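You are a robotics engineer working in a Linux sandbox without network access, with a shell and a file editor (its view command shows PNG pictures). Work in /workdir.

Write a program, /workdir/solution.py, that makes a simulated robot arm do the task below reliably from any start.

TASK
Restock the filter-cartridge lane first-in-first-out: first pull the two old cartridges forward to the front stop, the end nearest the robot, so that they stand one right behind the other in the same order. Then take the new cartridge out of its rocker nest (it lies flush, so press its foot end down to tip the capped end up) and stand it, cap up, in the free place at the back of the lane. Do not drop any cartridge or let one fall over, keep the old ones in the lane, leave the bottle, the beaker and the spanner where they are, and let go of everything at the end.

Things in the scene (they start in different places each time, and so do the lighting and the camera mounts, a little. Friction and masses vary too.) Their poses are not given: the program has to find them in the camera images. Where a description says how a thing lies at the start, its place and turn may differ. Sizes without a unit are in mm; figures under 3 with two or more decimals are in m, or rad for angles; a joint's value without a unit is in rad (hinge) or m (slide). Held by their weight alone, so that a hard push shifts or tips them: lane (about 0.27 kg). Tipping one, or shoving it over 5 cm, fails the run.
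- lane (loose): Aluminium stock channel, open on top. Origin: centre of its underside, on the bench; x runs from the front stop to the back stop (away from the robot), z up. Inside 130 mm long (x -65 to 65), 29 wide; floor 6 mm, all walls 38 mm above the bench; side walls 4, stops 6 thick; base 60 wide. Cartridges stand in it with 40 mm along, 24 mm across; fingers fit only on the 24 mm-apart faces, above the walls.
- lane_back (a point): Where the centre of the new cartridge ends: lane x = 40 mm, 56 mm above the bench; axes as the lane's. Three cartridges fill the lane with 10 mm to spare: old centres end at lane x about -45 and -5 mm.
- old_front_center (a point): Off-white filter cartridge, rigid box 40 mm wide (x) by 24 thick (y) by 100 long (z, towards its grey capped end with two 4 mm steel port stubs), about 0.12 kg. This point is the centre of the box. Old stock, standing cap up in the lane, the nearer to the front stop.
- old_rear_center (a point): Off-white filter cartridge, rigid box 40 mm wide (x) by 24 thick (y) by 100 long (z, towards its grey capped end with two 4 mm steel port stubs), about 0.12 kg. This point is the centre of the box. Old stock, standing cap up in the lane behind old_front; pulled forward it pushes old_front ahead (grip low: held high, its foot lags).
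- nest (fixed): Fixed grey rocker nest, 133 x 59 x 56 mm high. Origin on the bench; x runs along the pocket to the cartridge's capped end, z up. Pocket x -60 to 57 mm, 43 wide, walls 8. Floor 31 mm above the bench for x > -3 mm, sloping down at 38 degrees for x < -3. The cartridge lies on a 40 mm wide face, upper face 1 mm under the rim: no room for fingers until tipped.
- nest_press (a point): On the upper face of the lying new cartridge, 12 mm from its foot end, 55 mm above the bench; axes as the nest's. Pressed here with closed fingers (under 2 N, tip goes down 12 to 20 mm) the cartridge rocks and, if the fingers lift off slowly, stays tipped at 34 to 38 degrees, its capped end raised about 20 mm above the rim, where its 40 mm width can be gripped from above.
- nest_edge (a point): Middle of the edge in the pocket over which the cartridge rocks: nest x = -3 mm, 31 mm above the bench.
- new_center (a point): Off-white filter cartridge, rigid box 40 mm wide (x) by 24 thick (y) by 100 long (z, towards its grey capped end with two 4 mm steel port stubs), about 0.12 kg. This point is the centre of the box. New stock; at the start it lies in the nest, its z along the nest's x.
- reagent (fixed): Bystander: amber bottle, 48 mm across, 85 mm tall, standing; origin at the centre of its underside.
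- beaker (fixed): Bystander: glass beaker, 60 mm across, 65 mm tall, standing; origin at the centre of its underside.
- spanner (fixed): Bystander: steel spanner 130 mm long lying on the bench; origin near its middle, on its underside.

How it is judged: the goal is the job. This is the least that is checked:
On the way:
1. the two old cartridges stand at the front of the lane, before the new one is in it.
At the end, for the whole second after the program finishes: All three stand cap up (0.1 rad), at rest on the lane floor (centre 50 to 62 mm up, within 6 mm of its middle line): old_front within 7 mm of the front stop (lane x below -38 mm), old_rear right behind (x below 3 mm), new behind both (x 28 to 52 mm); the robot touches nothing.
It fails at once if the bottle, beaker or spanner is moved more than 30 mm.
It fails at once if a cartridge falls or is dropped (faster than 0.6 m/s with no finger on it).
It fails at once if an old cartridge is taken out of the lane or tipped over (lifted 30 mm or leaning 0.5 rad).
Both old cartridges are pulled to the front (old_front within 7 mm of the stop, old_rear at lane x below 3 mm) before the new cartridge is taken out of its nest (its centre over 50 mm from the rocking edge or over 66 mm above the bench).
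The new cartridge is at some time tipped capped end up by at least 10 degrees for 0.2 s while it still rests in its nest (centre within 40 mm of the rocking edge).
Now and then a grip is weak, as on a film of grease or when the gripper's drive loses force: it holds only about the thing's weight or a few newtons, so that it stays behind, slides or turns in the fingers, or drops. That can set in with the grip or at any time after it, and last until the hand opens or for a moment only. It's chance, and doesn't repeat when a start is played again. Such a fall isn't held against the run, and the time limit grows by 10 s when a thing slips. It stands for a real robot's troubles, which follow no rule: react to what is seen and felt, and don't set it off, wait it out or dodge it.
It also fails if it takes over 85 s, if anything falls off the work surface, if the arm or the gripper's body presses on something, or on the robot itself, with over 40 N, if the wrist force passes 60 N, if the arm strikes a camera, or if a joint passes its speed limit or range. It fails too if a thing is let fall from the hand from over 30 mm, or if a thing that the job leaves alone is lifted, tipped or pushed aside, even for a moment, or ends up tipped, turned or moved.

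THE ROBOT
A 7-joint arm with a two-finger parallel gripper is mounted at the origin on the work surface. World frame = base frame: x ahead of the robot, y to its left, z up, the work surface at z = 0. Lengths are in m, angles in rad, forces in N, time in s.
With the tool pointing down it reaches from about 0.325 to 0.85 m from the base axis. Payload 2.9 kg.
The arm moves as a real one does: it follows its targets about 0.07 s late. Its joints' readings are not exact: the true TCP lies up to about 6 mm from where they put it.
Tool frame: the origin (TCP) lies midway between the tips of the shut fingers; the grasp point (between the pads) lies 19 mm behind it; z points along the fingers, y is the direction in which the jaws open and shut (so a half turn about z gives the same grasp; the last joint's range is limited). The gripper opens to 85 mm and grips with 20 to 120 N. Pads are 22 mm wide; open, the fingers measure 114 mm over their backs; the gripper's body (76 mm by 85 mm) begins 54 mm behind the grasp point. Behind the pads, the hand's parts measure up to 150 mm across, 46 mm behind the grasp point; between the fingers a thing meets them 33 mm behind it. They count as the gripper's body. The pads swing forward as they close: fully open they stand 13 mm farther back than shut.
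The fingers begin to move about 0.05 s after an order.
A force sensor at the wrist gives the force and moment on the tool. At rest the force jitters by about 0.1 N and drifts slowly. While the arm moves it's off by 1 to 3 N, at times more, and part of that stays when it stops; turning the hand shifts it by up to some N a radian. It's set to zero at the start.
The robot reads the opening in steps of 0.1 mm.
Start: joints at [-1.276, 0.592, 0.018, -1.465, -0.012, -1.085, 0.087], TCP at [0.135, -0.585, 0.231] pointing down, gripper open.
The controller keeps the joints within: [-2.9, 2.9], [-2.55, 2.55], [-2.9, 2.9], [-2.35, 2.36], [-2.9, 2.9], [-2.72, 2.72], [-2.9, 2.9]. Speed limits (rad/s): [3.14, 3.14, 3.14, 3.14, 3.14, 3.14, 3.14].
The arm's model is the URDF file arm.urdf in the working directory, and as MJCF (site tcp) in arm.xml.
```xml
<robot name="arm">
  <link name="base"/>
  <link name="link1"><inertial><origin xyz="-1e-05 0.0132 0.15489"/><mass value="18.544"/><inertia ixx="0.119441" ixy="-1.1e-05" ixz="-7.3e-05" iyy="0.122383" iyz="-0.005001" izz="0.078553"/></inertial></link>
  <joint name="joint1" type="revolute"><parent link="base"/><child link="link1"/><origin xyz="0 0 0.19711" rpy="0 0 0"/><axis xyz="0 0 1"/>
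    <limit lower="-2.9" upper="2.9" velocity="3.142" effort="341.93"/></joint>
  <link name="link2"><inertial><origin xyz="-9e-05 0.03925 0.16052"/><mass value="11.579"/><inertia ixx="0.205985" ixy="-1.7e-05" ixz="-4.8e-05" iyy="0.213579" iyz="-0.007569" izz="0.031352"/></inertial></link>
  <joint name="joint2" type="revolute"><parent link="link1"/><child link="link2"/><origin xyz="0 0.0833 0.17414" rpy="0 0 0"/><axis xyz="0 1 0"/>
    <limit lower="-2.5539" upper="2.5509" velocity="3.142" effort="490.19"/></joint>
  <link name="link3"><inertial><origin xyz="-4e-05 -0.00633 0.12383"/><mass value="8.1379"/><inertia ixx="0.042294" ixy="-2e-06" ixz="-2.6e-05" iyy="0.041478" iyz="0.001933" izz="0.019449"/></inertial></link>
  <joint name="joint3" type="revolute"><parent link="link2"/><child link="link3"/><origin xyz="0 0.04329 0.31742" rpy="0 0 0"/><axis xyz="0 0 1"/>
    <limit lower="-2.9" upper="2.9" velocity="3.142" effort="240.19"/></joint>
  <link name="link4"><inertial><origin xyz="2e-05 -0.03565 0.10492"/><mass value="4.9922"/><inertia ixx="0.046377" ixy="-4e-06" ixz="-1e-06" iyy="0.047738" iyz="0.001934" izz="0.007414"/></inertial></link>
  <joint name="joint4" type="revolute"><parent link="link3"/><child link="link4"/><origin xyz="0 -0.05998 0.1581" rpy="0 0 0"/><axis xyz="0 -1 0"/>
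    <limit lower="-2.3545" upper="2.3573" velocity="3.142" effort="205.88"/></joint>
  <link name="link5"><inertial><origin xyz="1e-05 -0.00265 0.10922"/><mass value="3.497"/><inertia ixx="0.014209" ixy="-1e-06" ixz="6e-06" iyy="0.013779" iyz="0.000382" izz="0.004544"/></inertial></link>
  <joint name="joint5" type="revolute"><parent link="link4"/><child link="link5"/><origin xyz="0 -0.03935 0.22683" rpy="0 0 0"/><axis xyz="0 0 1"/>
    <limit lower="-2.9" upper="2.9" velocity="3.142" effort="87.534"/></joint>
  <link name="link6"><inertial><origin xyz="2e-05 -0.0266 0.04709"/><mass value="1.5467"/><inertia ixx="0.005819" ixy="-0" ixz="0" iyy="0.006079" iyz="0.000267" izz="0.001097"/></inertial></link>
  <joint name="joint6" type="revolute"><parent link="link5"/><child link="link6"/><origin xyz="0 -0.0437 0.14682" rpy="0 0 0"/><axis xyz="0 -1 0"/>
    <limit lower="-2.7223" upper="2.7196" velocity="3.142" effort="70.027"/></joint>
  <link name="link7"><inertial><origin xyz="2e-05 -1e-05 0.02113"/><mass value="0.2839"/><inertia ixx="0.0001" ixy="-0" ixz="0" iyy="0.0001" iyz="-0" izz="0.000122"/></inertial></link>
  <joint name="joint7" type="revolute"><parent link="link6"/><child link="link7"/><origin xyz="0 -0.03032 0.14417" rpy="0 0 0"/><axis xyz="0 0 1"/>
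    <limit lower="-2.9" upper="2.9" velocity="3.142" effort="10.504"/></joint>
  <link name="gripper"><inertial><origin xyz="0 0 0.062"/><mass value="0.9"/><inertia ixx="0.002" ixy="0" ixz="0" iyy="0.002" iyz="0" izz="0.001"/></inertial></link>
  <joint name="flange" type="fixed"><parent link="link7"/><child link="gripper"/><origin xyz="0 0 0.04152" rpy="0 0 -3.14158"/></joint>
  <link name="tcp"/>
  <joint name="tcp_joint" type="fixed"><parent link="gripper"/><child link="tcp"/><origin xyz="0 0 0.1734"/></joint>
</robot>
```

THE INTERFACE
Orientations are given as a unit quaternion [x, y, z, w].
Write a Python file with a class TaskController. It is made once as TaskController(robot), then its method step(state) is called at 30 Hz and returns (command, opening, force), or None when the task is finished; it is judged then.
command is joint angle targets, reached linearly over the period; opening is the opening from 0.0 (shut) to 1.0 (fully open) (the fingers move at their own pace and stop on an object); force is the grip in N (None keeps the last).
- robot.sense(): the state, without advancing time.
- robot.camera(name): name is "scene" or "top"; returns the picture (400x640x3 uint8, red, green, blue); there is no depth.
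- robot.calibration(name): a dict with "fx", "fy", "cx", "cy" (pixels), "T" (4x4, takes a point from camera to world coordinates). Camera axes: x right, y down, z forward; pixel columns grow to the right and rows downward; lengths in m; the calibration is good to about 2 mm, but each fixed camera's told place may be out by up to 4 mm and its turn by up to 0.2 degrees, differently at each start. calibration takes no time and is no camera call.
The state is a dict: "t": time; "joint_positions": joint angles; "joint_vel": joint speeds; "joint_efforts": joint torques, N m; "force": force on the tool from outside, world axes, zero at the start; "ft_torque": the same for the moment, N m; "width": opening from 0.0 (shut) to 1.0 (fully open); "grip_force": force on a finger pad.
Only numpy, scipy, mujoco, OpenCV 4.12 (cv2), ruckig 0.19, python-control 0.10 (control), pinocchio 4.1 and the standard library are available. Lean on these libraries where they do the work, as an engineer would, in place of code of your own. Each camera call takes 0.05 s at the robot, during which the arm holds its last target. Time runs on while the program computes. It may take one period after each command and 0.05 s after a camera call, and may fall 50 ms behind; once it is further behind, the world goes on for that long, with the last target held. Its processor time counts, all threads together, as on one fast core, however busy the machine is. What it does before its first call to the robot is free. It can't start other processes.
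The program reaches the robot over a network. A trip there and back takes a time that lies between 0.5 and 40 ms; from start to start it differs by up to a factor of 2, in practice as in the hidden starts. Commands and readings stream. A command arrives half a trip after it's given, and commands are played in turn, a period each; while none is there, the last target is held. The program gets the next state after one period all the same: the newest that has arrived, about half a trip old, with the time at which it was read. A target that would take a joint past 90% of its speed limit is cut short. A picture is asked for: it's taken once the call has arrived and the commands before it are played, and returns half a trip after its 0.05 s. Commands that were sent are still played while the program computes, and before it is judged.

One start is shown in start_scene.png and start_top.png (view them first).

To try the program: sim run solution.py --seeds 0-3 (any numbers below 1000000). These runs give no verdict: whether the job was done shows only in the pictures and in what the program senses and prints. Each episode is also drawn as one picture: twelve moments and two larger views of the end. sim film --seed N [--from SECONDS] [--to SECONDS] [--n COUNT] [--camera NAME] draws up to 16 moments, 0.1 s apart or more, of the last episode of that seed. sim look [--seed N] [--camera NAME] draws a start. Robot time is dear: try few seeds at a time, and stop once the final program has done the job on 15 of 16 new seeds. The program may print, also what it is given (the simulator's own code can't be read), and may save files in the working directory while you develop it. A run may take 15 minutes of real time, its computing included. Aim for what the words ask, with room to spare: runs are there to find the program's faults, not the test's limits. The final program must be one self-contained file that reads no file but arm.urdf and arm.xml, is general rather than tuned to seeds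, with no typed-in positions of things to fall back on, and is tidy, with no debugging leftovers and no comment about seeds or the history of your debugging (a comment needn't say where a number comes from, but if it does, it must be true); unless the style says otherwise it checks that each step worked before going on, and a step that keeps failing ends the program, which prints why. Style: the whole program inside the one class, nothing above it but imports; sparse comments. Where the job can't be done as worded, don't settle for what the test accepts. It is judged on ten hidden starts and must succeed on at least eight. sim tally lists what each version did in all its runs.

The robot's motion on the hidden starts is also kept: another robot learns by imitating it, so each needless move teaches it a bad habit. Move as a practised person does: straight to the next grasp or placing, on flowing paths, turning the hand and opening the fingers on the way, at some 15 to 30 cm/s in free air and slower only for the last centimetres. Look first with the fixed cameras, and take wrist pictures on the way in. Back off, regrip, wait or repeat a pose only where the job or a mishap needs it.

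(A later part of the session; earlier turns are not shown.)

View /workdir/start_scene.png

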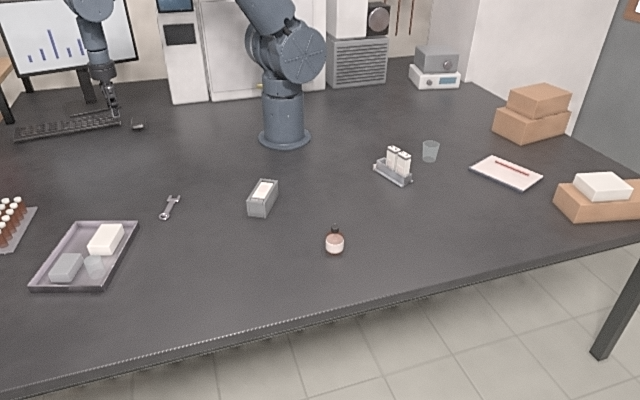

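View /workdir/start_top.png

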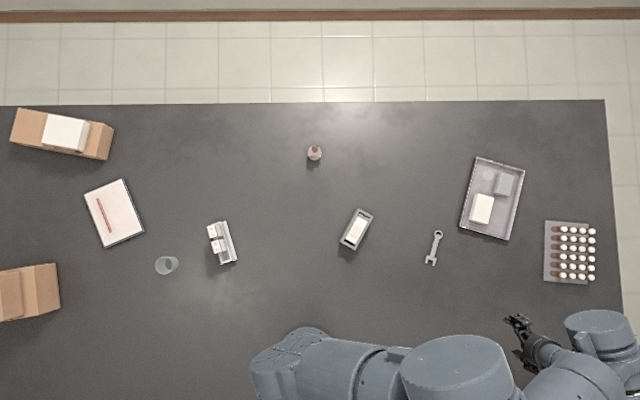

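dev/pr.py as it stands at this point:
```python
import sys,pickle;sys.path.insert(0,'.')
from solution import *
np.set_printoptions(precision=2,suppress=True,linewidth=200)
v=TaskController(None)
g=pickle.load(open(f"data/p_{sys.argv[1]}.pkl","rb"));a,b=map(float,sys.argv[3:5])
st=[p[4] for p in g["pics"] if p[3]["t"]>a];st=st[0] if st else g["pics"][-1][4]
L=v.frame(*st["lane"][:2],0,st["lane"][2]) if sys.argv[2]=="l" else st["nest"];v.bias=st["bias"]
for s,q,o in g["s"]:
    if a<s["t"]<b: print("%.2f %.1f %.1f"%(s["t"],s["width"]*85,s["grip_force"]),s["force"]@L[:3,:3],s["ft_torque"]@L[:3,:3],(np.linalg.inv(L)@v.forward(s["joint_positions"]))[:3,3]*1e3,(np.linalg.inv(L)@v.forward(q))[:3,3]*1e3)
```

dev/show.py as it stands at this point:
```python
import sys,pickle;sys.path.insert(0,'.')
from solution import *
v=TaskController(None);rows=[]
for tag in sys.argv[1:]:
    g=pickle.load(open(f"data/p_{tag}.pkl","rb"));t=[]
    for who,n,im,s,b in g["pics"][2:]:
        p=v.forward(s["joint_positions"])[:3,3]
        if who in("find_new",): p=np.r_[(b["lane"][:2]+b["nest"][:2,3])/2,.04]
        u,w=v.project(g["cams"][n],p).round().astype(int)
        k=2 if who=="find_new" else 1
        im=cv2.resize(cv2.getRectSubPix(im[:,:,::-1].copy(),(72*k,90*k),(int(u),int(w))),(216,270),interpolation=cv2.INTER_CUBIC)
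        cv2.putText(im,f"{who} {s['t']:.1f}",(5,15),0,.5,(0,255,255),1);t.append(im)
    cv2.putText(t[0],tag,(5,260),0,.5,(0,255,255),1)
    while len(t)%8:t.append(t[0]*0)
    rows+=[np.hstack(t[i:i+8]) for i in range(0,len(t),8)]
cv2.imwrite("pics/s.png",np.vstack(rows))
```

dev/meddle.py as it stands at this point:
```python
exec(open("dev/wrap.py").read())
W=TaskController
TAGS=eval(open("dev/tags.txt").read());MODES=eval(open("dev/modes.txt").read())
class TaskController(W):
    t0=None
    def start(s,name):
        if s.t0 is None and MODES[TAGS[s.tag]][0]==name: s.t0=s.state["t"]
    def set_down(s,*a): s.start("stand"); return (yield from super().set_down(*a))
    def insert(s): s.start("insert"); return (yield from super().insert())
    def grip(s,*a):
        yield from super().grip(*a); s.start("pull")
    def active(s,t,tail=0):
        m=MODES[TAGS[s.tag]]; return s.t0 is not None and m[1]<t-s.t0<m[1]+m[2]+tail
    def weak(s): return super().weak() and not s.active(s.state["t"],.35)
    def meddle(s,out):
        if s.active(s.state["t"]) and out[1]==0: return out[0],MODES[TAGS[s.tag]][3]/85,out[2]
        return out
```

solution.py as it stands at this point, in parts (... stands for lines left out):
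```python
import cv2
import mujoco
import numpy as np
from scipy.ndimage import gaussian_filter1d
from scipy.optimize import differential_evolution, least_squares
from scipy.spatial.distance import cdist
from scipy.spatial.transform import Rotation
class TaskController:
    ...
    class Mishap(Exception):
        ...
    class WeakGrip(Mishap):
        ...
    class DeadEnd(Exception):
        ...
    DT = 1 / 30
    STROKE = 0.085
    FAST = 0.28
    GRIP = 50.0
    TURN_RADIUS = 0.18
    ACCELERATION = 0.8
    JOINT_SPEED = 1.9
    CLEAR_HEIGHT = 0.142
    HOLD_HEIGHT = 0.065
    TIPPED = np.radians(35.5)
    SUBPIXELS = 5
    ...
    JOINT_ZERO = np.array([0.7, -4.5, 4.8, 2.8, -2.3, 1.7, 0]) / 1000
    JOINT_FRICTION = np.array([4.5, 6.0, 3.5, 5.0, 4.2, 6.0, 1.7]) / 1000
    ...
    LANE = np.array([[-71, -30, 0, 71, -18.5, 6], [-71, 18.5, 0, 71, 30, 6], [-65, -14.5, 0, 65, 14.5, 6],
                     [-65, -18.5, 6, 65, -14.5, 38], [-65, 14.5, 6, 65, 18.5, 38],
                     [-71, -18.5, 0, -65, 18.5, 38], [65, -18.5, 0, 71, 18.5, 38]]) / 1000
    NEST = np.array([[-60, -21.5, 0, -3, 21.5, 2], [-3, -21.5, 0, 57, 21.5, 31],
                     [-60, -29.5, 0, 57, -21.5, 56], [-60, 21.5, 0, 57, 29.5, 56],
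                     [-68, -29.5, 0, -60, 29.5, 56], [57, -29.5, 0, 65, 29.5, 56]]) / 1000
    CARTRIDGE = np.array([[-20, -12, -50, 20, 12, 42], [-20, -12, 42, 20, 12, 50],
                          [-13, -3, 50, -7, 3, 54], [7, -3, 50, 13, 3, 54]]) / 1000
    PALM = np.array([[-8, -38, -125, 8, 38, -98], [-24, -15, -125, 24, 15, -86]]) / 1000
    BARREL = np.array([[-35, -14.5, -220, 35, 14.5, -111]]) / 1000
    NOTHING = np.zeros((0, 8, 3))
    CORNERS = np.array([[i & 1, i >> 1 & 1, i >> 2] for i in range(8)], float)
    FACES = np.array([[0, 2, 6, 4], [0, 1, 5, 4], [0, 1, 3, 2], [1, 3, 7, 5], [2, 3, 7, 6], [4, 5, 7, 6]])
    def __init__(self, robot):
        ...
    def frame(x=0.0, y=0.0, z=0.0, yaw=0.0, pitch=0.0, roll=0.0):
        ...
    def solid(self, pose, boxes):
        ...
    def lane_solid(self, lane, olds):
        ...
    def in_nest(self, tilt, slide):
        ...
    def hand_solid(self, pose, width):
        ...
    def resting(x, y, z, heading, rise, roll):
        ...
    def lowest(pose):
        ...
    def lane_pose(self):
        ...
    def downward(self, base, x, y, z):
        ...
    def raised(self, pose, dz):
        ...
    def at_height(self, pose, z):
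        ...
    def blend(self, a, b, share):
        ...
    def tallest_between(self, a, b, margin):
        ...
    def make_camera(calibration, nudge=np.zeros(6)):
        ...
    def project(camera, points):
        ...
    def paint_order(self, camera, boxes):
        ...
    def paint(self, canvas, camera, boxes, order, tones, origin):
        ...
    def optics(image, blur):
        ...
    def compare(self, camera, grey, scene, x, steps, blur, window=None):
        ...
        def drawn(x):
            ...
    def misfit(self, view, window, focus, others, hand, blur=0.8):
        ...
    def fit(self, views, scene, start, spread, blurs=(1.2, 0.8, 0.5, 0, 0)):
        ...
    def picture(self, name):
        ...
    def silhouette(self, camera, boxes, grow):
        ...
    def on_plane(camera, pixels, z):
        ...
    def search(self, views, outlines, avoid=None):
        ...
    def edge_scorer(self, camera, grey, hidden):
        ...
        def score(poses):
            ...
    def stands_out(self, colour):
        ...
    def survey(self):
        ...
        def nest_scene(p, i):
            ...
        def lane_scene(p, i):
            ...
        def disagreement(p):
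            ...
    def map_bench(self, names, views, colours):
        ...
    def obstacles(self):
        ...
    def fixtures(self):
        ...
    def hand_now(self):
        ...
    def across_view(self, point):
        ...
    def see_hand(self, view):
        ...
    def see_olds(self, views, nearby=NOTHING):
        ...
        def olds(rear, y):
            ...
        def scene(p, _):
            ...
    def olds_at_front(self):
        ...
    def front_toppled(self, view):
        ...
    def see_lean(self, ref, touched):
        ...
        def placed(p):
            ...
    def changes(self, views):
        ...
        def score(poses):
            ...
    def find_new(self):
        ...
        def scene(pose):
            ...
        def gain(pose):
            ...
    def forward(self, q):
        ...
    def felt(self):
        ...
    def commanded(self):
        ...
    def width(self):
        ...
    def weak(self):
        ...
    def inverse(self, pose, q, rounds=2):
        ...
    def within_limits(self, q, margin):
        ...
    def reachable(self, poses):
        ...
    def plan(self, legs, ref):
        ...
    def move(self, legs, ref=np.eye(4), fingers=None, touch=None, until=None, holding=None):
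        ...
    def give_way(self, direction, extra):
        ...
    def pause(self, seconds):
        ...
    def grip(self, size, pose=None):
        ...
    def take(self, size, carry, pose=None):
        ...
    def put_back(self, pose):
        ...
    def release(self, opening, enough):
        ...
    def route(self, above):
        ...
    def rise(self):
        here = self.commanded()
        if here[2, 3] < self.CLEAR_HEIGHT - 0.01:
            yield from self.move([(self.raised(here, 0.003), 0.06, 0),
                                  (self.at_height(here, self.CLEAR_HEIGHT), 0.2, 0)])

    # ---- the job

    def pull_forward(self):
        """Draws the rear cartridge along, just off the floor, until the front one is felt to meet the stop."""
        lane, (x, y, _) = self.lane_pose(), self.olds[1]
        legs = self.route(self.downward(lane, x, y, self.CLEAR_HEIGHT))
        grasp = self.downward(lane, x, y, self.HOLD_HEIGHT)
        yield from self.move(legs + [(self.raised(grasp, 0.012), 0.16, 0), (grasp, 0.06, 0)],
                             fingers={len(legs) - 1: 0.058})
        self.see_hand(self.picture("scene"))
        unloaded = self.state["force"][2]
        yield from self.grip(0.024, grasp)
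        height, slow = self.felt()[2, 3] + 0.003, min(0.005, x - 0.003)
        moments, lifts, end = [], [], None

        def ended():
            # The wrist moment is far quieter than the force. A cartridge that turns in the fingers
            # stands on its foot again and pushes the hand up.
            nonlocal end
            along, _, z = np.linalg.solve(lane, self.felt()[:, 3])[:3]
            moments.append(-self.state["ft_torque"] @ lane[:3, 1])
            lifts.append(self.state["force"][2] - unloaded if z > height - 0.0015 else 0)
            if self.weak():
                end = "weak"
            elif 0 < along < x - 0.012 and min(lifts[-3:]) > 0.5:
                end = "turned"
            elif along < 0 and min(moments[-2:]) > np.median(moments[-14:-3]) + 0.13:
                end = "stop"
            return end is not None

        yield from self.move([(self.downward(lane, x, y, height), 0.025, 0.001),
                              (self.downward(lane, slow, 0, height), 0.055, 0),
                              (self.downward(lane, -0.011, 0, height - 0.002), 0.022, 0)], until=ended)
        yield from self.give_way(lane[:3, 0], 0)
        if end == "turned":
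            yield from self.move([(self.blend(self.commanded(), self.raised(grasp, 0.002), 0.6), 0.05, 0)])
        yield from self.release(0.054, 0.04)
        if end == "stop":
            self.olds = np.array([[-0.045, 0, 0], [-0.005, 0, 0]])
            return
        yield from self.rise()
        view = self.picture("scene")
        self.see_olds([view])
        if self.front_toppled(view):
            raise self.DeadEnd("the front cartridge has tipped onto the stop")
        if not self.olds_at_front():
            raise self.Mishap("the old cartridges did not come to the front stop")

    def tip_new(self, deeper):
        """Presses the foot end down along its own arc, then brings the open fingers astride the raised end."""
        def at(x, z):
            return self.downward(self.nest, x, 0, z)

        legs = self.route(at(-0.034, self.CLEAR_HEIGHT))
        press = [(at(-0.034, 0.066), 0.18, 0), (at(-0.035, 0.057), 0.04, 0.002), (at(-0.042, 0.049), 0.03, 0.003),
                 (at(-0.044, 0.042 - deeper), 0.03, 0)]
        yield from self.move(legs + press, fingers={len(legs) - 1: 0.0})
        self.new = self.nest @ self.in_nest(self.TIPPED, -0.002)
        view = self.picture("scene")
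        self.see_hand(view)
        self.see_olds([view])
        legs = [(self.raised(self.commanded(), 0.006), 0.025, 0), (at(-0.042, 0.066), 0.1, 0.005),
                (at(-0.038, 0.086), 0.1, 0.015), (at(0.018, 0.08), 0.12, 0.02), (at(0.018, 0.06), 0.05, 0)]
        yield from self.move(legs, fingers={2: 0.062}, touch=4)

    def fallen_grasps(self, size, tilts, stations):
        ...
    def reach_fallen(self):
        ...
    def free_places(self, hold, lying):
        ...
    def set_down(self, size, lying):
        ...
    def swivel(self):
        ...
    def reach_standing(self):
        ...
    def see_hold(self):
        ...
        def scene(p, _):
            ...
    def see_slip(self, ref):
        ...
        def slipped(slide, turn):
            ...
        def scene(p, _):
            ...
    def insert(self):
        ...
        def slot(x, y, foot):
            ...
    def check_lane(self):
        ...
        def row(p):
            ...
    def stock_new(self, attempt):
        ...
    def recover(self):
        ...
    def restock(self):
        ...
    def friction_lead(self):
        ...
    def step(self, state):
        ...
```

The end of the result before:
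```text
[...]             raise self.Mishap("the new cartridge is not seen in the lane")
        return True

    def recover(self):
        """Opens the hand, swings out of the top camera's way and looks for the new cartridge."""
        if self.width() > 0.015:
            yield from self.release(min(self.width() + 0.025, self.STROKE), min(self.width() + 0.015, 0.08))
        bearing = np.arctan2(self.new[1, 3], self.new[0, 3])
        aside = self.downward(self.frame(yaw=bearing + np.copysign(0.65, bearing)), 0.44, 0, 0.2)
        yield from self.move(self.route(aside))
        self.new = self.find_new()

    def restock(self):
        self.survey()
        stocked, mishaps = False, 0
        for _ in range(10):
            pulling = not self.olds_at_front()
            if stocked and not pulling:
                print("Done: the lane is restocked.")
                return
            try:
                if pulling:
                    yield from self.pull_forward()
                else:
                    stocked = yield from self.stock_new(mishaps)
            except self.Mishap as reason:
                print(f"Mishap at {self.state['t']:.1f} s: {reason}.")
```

```bash
cd /workdir && sim run dev/meddle.py --seeds 6 ; sim run dev/meddle.py --seeds 3; python dev/pr.py 46401 l 5.1 6.6 | cut -c1-110
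```

```text
seed 6: ran (27.77 s, 0.59 s of it while the program computed)
  peaks (forces smoothed over 0.04 s; joint_speed as a share of its limit): {'wrist_N': 11.43, 'joint_speed': 0.6}
  printed:
    tag 46401
    Mishap at 7.1 s: the old cartridges did not come to the front stop.
    Done: the lane is restocked.
seed 6 drawn, picture: /workdir/pics/film_44_6.png
1 run
seed 3: ran (45.18 s, 2.15 s of it while the program computed)
  peaks (forces smoothed over 0.04 s; joint_speed as a share of its limit): {'wrist_N': 13.52, 'joint_speed': 0.6}
  printed:
    tag 44998
    Mishap at 6.9 s: the old cartridges did not come to the front stop.
    Weak grip at 16.1 s; gripping again.
    Mishap at 25.1 s: the cartridge slipped from the fingers.
    Done: the lane is restocked.
seed 3 drawn, picture: /workdir/pics/film_45_3.png
1 run
5.12 23.4 48.9 [ 0.33 -0.5  -0.73] [-0.02 -0.   -0.02] [33.55 -0.54 67.87] [25.95 -0.47 68.01]
5.15 23.4 49.0 [ 0.76 -0.23 -1.  ] [-0.02 -0.28 -0.01] [31.3  -0.4  67.42] [24.11 -0.43 68.01]
5.18 23.8 10.0 [ 0.08 -0.6  -1.49] [-0.02 -0.2   0.  ] [29.29 -0.2  67.21] [22.28 -0.39 68.01]
5.22 23.9 0.0 [-1.3   0.12 -0.46] [ 0.02  0.04 -0.01] [27.2  -0.09 67.29] [20.45 -0.35 68.01]
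5.25 23.9 0.0 [-0.76 -0.01 -0.22] [ 0.03 -0.   -0.02] [25.31 -0.26 67.57] [18.61 -0.31 68.01]
5.28 23.9 0.6 [-0.24  0.46 -0.31] [ 0.1  -0.09 -0.03] [23.5  -0.54 67.91] [16.78 -0.26 68.01]
5.32 23.9 0.7 [ 0.11 -0.07 -0.23] [ 0.07 -0.13 -0.02] [21.86 -0.76 68.28] [14.95 -0.22 68.01]
5.35 23.9 0.6 [ 0.25  0.15 -0.2 ] [ 0.06 -0.13 -0.03] [20.31 -0.82 68.67] [13.11 -0.18 68.01]
5.38 23.9 0.5 [0.43 0.16 0.11] [ 0.07 -0.13 -0.02] [18.74 -0.82 68.97] [11.28 -0.14 68.01]
5.42 23.9 1.0 [0.82 0.15 0.47] [ 0.11 -0.3  -0.03] [17.14 -0.75 69.14] [ 9.45 -0.1  68.01]
5.45 23.9 1.0 [1.02 0.44 0.99] [ 0.13 -0.23 -0.01] [15.48 -0.79 69.25] [ 7.71 -0.06 68.  ]
5.48 23.9 1.8 [1.24 0.24 1.59] [ 0.2  -0.3  -0.03] [13.73 -0.82 69.26] [ 6.17 -0.03 67.99]
5.52 23.9 1.9 [1.14 0.69 2.01] [ 0.22 -0.31 -0.02] [11.97 -0.83 69.23] [11.97 -0.03 67.99]
5.55 23.9 2.1 [1.12 0.25 2.28] [ 0.22 -0.33 -0.01] [10.11 -0.87 69.2 ] [11.97 -0.03 67.99]
5.58 23.9 1.4 [ 1.13 -0.41  0.97] [ 0.11 -0.28 -0.02] [ 8.12 -0.78 69.13] [12.25 -0.04 67.97]
5.62 23.9 0.0 [-4.58 -0.01  0.73] [-0.03  0.38 -0.  ] [ 7.47 -0.63 69.26] [12.87 -0.05 67.95]
5.65 23.9 0.6 [0.63 0.56 1.54] [-0.04 -0.08  0.  ] [10.37 -0.4  69.19] [13.97 -0.08 67.91]
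5.68 23.9 0.1 [1.09 0.19 0.78] [ 0.03 -0.13 -0.01] [11.9  -0.74 68.52] [15.43 -0.12 67.85]
5.72 23.9 2.9 [0.51 1.44 3.2 ] [ 0.41 -0.16 -0.02] [12.15 -1.21 67.78] [17.06 -0.17 67.78]
5.75 23.9 0.9 [-0.09 -0.05 -0.56] [ 0.06 -0.12 -0.04] [12.92 -1.39 67.81] [18.72 -0.22 67.71]
5.78 23.9 0.1 [-1.86 -0.38  0.25] [-0.02  0.04 -0.02] [13.7  -1.26 68.  ] [20.39 -0.26 67.65]
5.82 23.9 1.4 [-1.88 -0.71  1.73] [-0.16  0.15 -0.05] [15.11 -1.   68.22] [22.05 -0.31 67.58]
5.85 23.9 2.3 [-2.18 -1.29  2.45] [-0.29  0.28 -0.04] [16.59 -0.93 68.4 ] [23.64 -0.35 67.52]
5.88 23.9 1.7 [-1.43 -0.88  1.69] [-0.21  0.22 -0.04] [18.4  -1.03 68.56] [25.   -0.39 67.46]
5.92 23.9 1.5 [-1.34 -1.17  2.26] [-0.23  0.2  -0.03] [20.46 -1.04 68.59] [25.95 -0.42 67.42]
5.95 23.9 2.6 [-1.79 -1.17  3.61] [-0.33  0.3  -0.05] [22.32 -0.94 68.44] [26.45 -0.43 67.4 ]
5.98 23.9 4.0 [-2.4  -1.53  5.33] [-0.5   0.4  -0.07] [24.   -0.84 68.2 ] [26.62 -0.44 67.4 ]
6.02 23.9 4.4 [-2.41 -2.29  6.01] [-0.55  0.39 -0.05] [25.43 -0.81 67.92] [26.65 -0.44 67.39]
6.05 23.9 4.1 [-1.81 -1.97  5.98] [-0.52  0.31 -0.05] [26.49 -0.86 67.52] [26.65 -0.44 67.39]
6.08 23.9 4.0 [-1.8  -2.16  6.13] [-0.52  0.29 -0.05] [26.97 -0.89 67.04] [26.65 -0.44 67.39]
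6.12 23.9 4.2 [-2.17 -2.27  5.79] [-0.56  0.3  -0.06] [27.03 -0.9  66.68] [26.65 -0.44 67.39]
6.15 25.4 0.0 [ 0.01  0.35 -0.11] [ 0.02 -0.06 -0.02] [27.08 -0.6  66.51] [26.65 -0.44 67.39]
6.18 29.9 0.0 [-0.5  -0.09  0.28] [ 0.01 -0.   -0.01] [27.07 -0.16 66.39] [26.65 -0.44 67.39]
6.22 34.8 0.0 [-0.65  0.5   0.35] [ 0.03  0.01 -0.01] [27.02  0.16 66.33] [26.65 -0.44 67.39]
6.25 39.7 0.0 [-0.58  0.3   0.51] [ 0.02  0.02 -0.02] [27.03  0.12 66.37] [26.65 -0.44 67.39]
6.28 44.6 0.0 [-0.39  0.02  0.72] [ 0.    0.   -0.02] [27.12 -0.2  66.49] [26.65 -0.44 67.68]
6.32 49.6 0.0 [-0.34 -0.21  0.37] [-0.02  0.01 -0.02] [27.1  -0.49 66.51] [26.65 -0.44 68.35]
6.35 53.4 0.0 [-0.56 -0.18  0.31] [-0.02  0.02 -0.02] [27.04 -0.48 66.46] [26.66 -0.44 69.65]
6.38 54.0 0.0 [-0.66  0.08  0.19] [ 0.    0.01 -0.02] [27.04 -0.21 66.4 ] [26.66 -0.44 71.71]
6.42 54.0 0.0 [-0.53  0.13 -0.05] [ 0.01 -0.01 -0.01] [27.05  0.03 66.4 ] [26.66 -0.44 74.57]
6.45 54.0 0.0 [-0.41  0.13 -1.13] [ 0.03 -0.01 -0.03] [26.89  0.08 66.88] [26.67 -0.44 78.28]
6.48 54.0 0.0 [-0.84  0.19 -1.3 ] [-0.01  0.02 -0.02] [26.42 -0.31 68.36] [26.68 -0.44 82.86]
6.52 54.0 0.0 [-0.64 -0.63 -0.52] [-0.05 -0.01 -0.02] [26.12 -0.76 70.77] [26.69 -0.44 88.28]
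6.55 54.0 0.0 [-0.24 -0.87  0.11] [-0.02 -0.04 -0.02] [25.4  -0.6  73.39] [26.69 -0.45 94.35]
6.58 54.0 0.0 [-1.   -0.68 -1.05] [-0.01  0.05 -0.01] [24.22 -0.17 76.23] [ 26.7   -0.45 100.82]
```

```bash
cd /workdir && python dev/pr.py 44998 l 5.2 6.4 | cut -c1-110; echo; python dev/pr.py 44998 n 15.5 16.1 | cut -c1-110; python dev/show.py 44998 46401
```

View /workdir/pics/s.png

```text
5.22 47.4 0.0 [-1.28 -1.13 -0.99] [-0.06  0.07  0.  ] [32.66 -3.74 64.84] [34.66 -0.23 65.  ]
5.25 42.4 0.0 [ 0.11 -0.83 -0.39] [-0.01 -0.02  0.  ] [33.89 -2.63 65.32] [34.66 -0.23 65.  ]
5.28 37.4 0.0 [ 0.51  0.05 -0.34] [ 0.03 -0.05 -0.01] [34.88 -1.41 65.81] [34.66 -0.23 65.  ]
5.32 32.5 0.0 [ 0.16 -0.08  0.34] [ 0.02 -0.01 -0.01] [35.09 -0.49 65.92] [34.66 -0.23 65.  ]
5.35 31.2 0.0 [ 0.17  0.43 -0.11] [ 0.03 -0.   -0.  ] [35.06  0.04 65.72] [34.66 -0.23 65.  ]
5.38 29.6 0.0 [-0.02  0.19 -0.42] [ 0.04  0.02 -0.  ] [34.92  0.05 65.37] [34.66 -0.23 65.  ]
5.42 27.4 0.0 [-0.33 -0.3  -0.37] [-0.01  0.01 -0.01] [34.9  -0.42 65.15] [34.66 -0.23 65.  ]
5.45 25.1 0.0 [ 0.02 -0.54 -0.23] [-0.03 -0.    0.01] [35.02 -0.81 65.1 ] [34.66 -0.23 65.  ]
5.48 23.4 49.6 [-1.56 -1.66  7.32] [ 0.01  0.15 -0.01] [35.1  -0.9  65.17] [34.66 -0.23 65.22]
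5.52 23.4 48.9 [ 0.09 -0.18 -1.21] [-0.   -0.04  0.  ] [35.14 -0.65 65.26] [34.66 -0.23 65.62]
5.55 23.4 49.7 [-0.87 -0.7   5.43] [-0.03  0.02 -0.02] [34.98 -0.5  65.16] [34.64 -0.23 66.24]
5.58 23.4 49.0 [ 0.   -0.04  0.42] [ 0.02 -0.02  0.02] [35.07 -0.42 65.18] [34.5  -0.23 66.96]
5.62 23.4 49.0 [ 0.12  0.13 -1.19] [ 0.05 -0.01 -0.01] [35.11 -0.52 65.18] [34.05 -0.23 67.58]
5.65 23.4 48.9 [ 1.19  0.22 -1.64] [ 0.03 -0.11 -0.  ] [35.04 -0.62 65.21] [33.11 -0.22 67.97]
5.68 23.4 49.2 [-0.29 -0.21 -1.8 ] [-0.    0.    0.01] [34.43 -0.92 65.51] [31.69 -0.2  68.13]
5.72 23.4 49.2 [-1.43 -0.41 -1.31] [-0.07  0.12  0.01] [34.1  -1.18 66.26] [29.97 -0.19 68.17]
5.75 23.5 26.5 [ 1.46  0.41 -0.56] [ 0.04 -0.14 -0.01] [34.77 -0.97 67.25] [34.77 -0.19 68.17]
5.78 23.7 21.7 [ 1.99  0.09 -0.51] [ 0.05 -0.21  0.  ] [34.14 -1.07 67.81] [34.77 -0.19 68.17]
5.82 23.7 20.5 [-0.5  -0.49 -1.41] [-0.01  0.05 -0.  ] [31.73 -1.68 67.76] [34.77 -0.19 68.17]
5.85 23.7 20.1 [-4.   -2.18 -1.45] [-0.2   0.37 -0.01] [30.79 -1.9  67.61] [34.77 -0.19 68.17]
5.88 23.7 20.1 [-0.27  2.38 -1.26] [ 0.17 -0.04  0.  ] [32.97 -0.79 67.4 ] [34.77 -0.19 68.17]
5.92 25.1 0.0 [ 0.15  0.43 -0.58] [ 0.02 -0.07  0.  ] [34.64 -0.99 67.03] [34.77 -0.19 68.17]
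5.95 29.5 0.0 [ 0.18 -1.01 -0.9 ] [-0.07 -0.03 -0.  ] [35.14 -1.77 66.87] [34.77 -0.19 68.17]
5.98 34.4 0.0 [ 0.14 -0.95 -0.3 ] [-0.1  -0.04 -0.  ] [35.18 -1.74 67.31] [34.77 -0.19 68.17]
6.02 39.3 0.0 [-0.52 -0.03  0.03] [-0.   -0.    0.01] [34.91 -0.91 67.83] [34.77 -0.19 68.17]
6.05 44.3 0.0 [-0.43  0.94  0.56] [ 0.07 -0.01  0.01] [34.81 -0.08 67.96] [34.77 -0.19 68.45]
6.08 49.3 0.0 [-0.15  1.02 -0.27] [ 0.09 -0.01  0.  ] [34.68 -0.2  67.64] [34.77 -0.19 69.12]
6.12 53.3 0.0 [-0.48 -0.45 -0.4 ] [-0.01  0.02 -0.  ] [34.46 -1.21 67.28] [34.77 -0.19 70.42]
6.15 54.0 0.0 [-0.47 -0.97 -0.56] [-0.07  0.01  0.  ] [34.62 -1.89 67.28] [34.78 -0.19 72.48]
6.18 54.0 0.0 [ 0.49 -0.79 -0.35] [-0.05 -0.04 -0.  ] [34.92 -1.61 67.63] [34.78 -0.19 75.34]
6.22 54.0 0.0 [-0.35  0.34 -1.11] [ 0.05 -0.03 -0.01] [34.8  -0.89 68.37] [34.79 -0.19 79.04]
6.25 54.0 0.0 [-0.53  0.33 -0.62] [ 0.02  0.   -0.  ] [34.31 -0.48 69.89] [34.8  -0.19 83.62]
6.28 54.0 0.0 [-0.33  0.56 -0.51] [ 0.04  0.   -0.  ] [33.85 -0.35 72.08] [34.81 -0.19 89.03]
6.32 54.0 0.0 [-0.46 -0.06 -0.96] [-0.01 -0.01  0.  ] [33.52 -0.7  74.64] [34.82 -0.19 95.1 ]
6.35 54.0 0.0 [-0.28  0.36 -1.76] [-0.02 -0.01 -0.01] [33.23 -0.95 77.72] [ 34.82  -0.19 101.57]
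6.38 54.0 0.0 [-0.1  -0.06 -1.79] [-0.02 -0.    0.  ] [32.96 -0.96 81.8 ] [ 34.82  -0.19 108.19]

15.51 40.8 0.2 [ 0.22 -0.83  0.04] [-0.11 -0.02 -0.  ] [17.76  0.42 59.18] [18.  0. 60.]
15.54 38.8 36.2 [ 0.47 -0.84  5.02] [-0.06 -0.06  0.02] [17.81  0.33 59.22] [18.  0. 60.]
15.57 38.4 49.7 [-0.49 -0.35  2.73] [-0.    0.15  0.01] [17.81  0.34 59.34] [18.05 -0.   60.26]
15.61 38.4 49.8 [-0.55 -0.66  2.92] [-0.11  0.13 -0.  ] [17.78  0.34 59.33] [18.14 -0.   60.78]
15.64 38.4 49.9 [-0.16 -0.81  4.4 ] [-0.16  0.12  0.  ] [17.84  0.35 59.31] [18.29 -0.   61.62]
15.68 38.4 49.9 [-0.25 -0.35  3.56] [-0.03  0.12 -0.  ] [17.8   0.34 59.32] [18.47 -0.   62.68]
15.71 38.4 49.9 [-0.15 -0.54  3.07] [-0.02  0.11  0.  ] [17.81  0.34 59.33] [18.67 -0.   63.82]
15.74 38.4 50.7 [ 0.41 -2.22 -1.  ] [-0.45 -0.04  0.13] [17.79  0.3  59.51] [18.88 -0.   64.99]
15.78 38.4 50.4 [-0.73 -1.4  -3.19] [-0.37  0.14  0.13] [17.66  0.22 60.33] [19.11 -0.   66.31]
15.81 39.1 25.8 [-1.11 -1.22 -1.88] [-0.23  0.14  0.07] [17.93 -0.1  62.08] [19.11 -0.   63.08]
15.84 39.6 8.6 [-0.22 -0.89 -0.69] [-0.14  0.02  0.04] [18.78 -0.33 64.17] [19.11 -0.   63.08]
15.88 39.6 7.3 [-0.6  -0.46  0.06] [-0.07  0.06  0.03] [19.55 -0.44 65.86] [19.03 -0.   62.84]
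15.91 39.6 6.9 [ 0.91 -0.66  1.47] [-0.08 -0.09  0.01] [20.26 -0.55 66.42] [18.87 -0.   62.39]
15.94 39.6 7.1 [ 0.78 -0.92  1.31] [-0.11 -0.12  0.03] [19.66 -0.46 65.47] [18.62 -0.   61.71]
15.97 39.6 7.5 [ 0.39 -1.36 -0.34] [-0.15 -0.05  0.05] [18.4  -0.27 63.75] [18.35 -0.   60.97]
16.01 39.6 7.9 [-0.99 -1.14 -0.99] [-0.18  0.04  0.06] [17.6  -0.28 62.68] [18.15 -0.   60.41]
16.04 39.6 7.1 [-2.05 -0.9  -1.42] [-0.06  0.2   0.05] [18.1  -0.34 62.69] [18.04 -0.   60.11]
16.07 39.6 6.9 [-1.37 -0.64 -1.04] [-0.08  0.12  0.04] [19.63 -0.33 63.19] [18.01 -0.   60.01]
```

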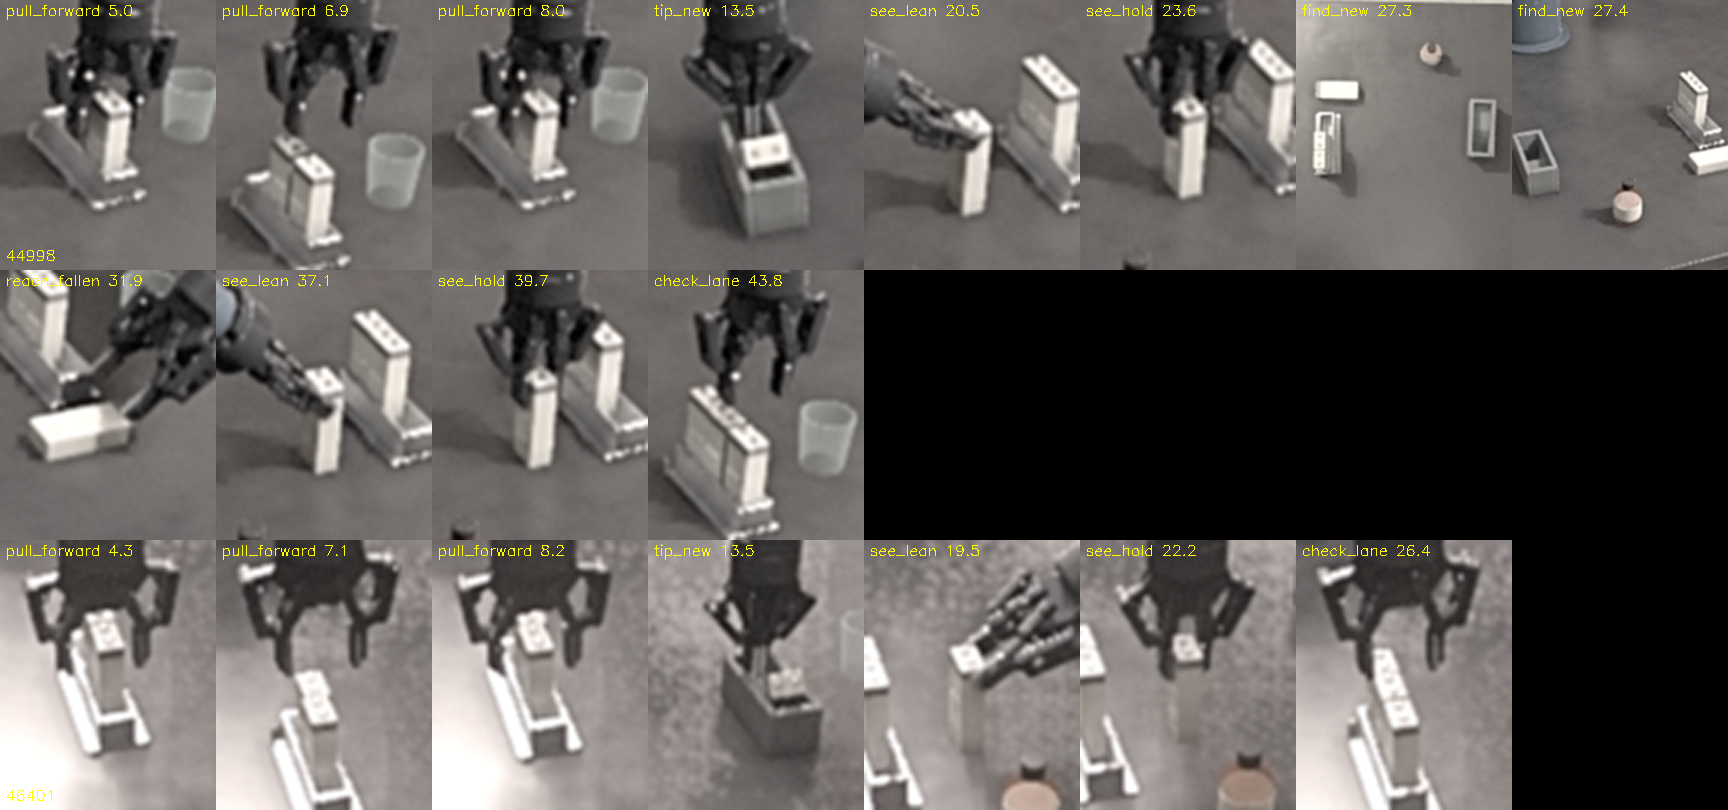

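```bash
cd /workdir && cat > /tmp/e.py <<'E'
exec(open('dev/ed.py').read())
cut('    def pull_forward','    def tip_new','''    def draw(self, unloaded):
        """Draws the gripped rear cartridge along, just off the floor. Gives what ended the pull: "stop" for the
        front one meeting the stop, "weak", "turned" or None. unloaded is the upward force on the empty hand."""
        lane = self.lane_pose()
        x, y = np.linalg.solve(lane, self.commanded()[:, 3])[:2]
        height, moments, lifts, end = self.felt()[2, 3] + 0.003, [], [], None

        def ended():
            # The wrist moment is far quieter than the force. A cartridge that turns in the fingers
            # stands on its foot again and pushes the hand up.
            nonlocal end
            along, _, z = np.linalg.solve(lane, self.felt()[:, 3])[:3]
            moments.append(-self.state["ft_torque"] @ lane[:3, 1])
            lifts.append(self.state["force"][2] - unloaded if z > height - 0.0015 else 0)
            if self.weak():
                end = "weak"
            elif 0 < along < x - 0.012 and min(lifts[-3:]) > 0.5:
                end = "turned"
            elif along < 0 and len(moments) > 8 and min(moments[-2:]) > np.median(moments[-14:-3]) + 0.13:
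                end = "stop"
            return end is not None

        yield from self.move([(self.downward(lane, x, y, height), 0.025, 0.001),
                              (self.downward(lane, min(0.005, x - 0.003), 0, height), 0.055, 0),
                              (self.downward(lane, -0.011, 0, height - 0.002), 0.022, 0)], until=ended)
        yield from self.give_way(lane[:3, 0], 0)
        return end

    def pull_forward(self):
        lane, (x, y, _) = self.lane_pose(), self.olds[1]
        legs = self.route(self.downward(lane, x, y, self.CLEAR_HEIGHT))
        grasp = self.downward(lane, x, y, self.HOLD_HEIGHT)
        yield from self.move(legs + [(self.raised(grasp, 0.012), 0.16, 0), (grasp, 0.06, 0)],
                             fingers={len(legs) - 1: 0.058})
        self.see_hand(self.picture("scene"))
        unloaded = self.state["force"][2]
        for _ in range(3):
            yield from self.grip(0.024, grasp)
            end = yield from self.draw(unloaded)
            yield from self.release(0.054, 0.04)
            grasp = self.at_height(self.commanded(), self.HOLD_HEIGHT)
            if end != "weak" or np.linalg.solve(lane, grasp[:, 3])[0] < 0.01:
                break
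            print(f"Weak grip at {self.state['t']:.1f} s; gripping again.")
        if end == "stop":
            self.olds = np.array([[-0.045, 0, 0], [-0.005, 0, 0]])
            return
        yield from self.rise()
        view = self.picture("scene")
        self.see_olds([view])
        if self.front_toppled(view):
            raise self.DeadEnd("the front cartridge has tipped onto the stop")
        if not self.olds_at_front():
            raise self.Mishap("the old cartridges did not come to the front stop")

''')
save()
E
python /tmp/e.py; echo '{2:("pull",.35,.25,23.85),0:("stand",.7,1.2,39.93),1:("insert",.6,1.0,23.97)}' > dev/modes.txt
sed -i 's/def weak(s): return super().weak() and not s.active(s.state\["t"\],.35)/def weak(s): return super().weak() and (TAGS[s.tag]==2 or not s.active(s.state["t"],.35))/' dev/meddle.py; sim run dev/meddle.py --seeds 0-2; python dev/show.py 44207 42704 43672
```

View /workdir/pics/s.png

```text
seed 0: ran (35.44 s, 2.15 s of it while the program computed)
  peaks (forces smoothed over 0.04 s; joint_speed as a share of its limit): {'wrist_N': 7.18, 'joint_speed': 0.6}
  printed:
    tag 44207
    Weak grip at 5.4 s; gripping again.
    Mishap at 15.0 s: the cartridge slipped from the fingers.
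    Done: the lane is restocked.
seed 1: ran (50.27 s, 2.3 s of it while the program computed)
  peaks (forces smoothed over 0.04 s; joint_speed as a share of its limit): {'wrist_N': 19.34, 'joint_speed': 0.6}
  printed:
    tag 42704
    Mishap at 19.9 s: the cartridge slipped from the fingers.
    Done: the lane is restocked.
seed 2: ran (24.91 s, 0.52 s of it while the program computed)
  peaks (forces smoothed over 0.04 s; joint_speed as a share of its limit): {'wrist_N': 13.09, 'joint_speed': 0.6}
  printed:
    tag 43672
    Weak grip at 5.3 s; gripping again.
    Done: the lane is restocked.
seed 0 drawn, picture: /workdir/pics/film_48_0.png
seed 1 drawn, picture: /workdir/pics/film_48_1.png
seed 2 drawn, picture: /workdir/pics/film_48_2.png
3 run
```

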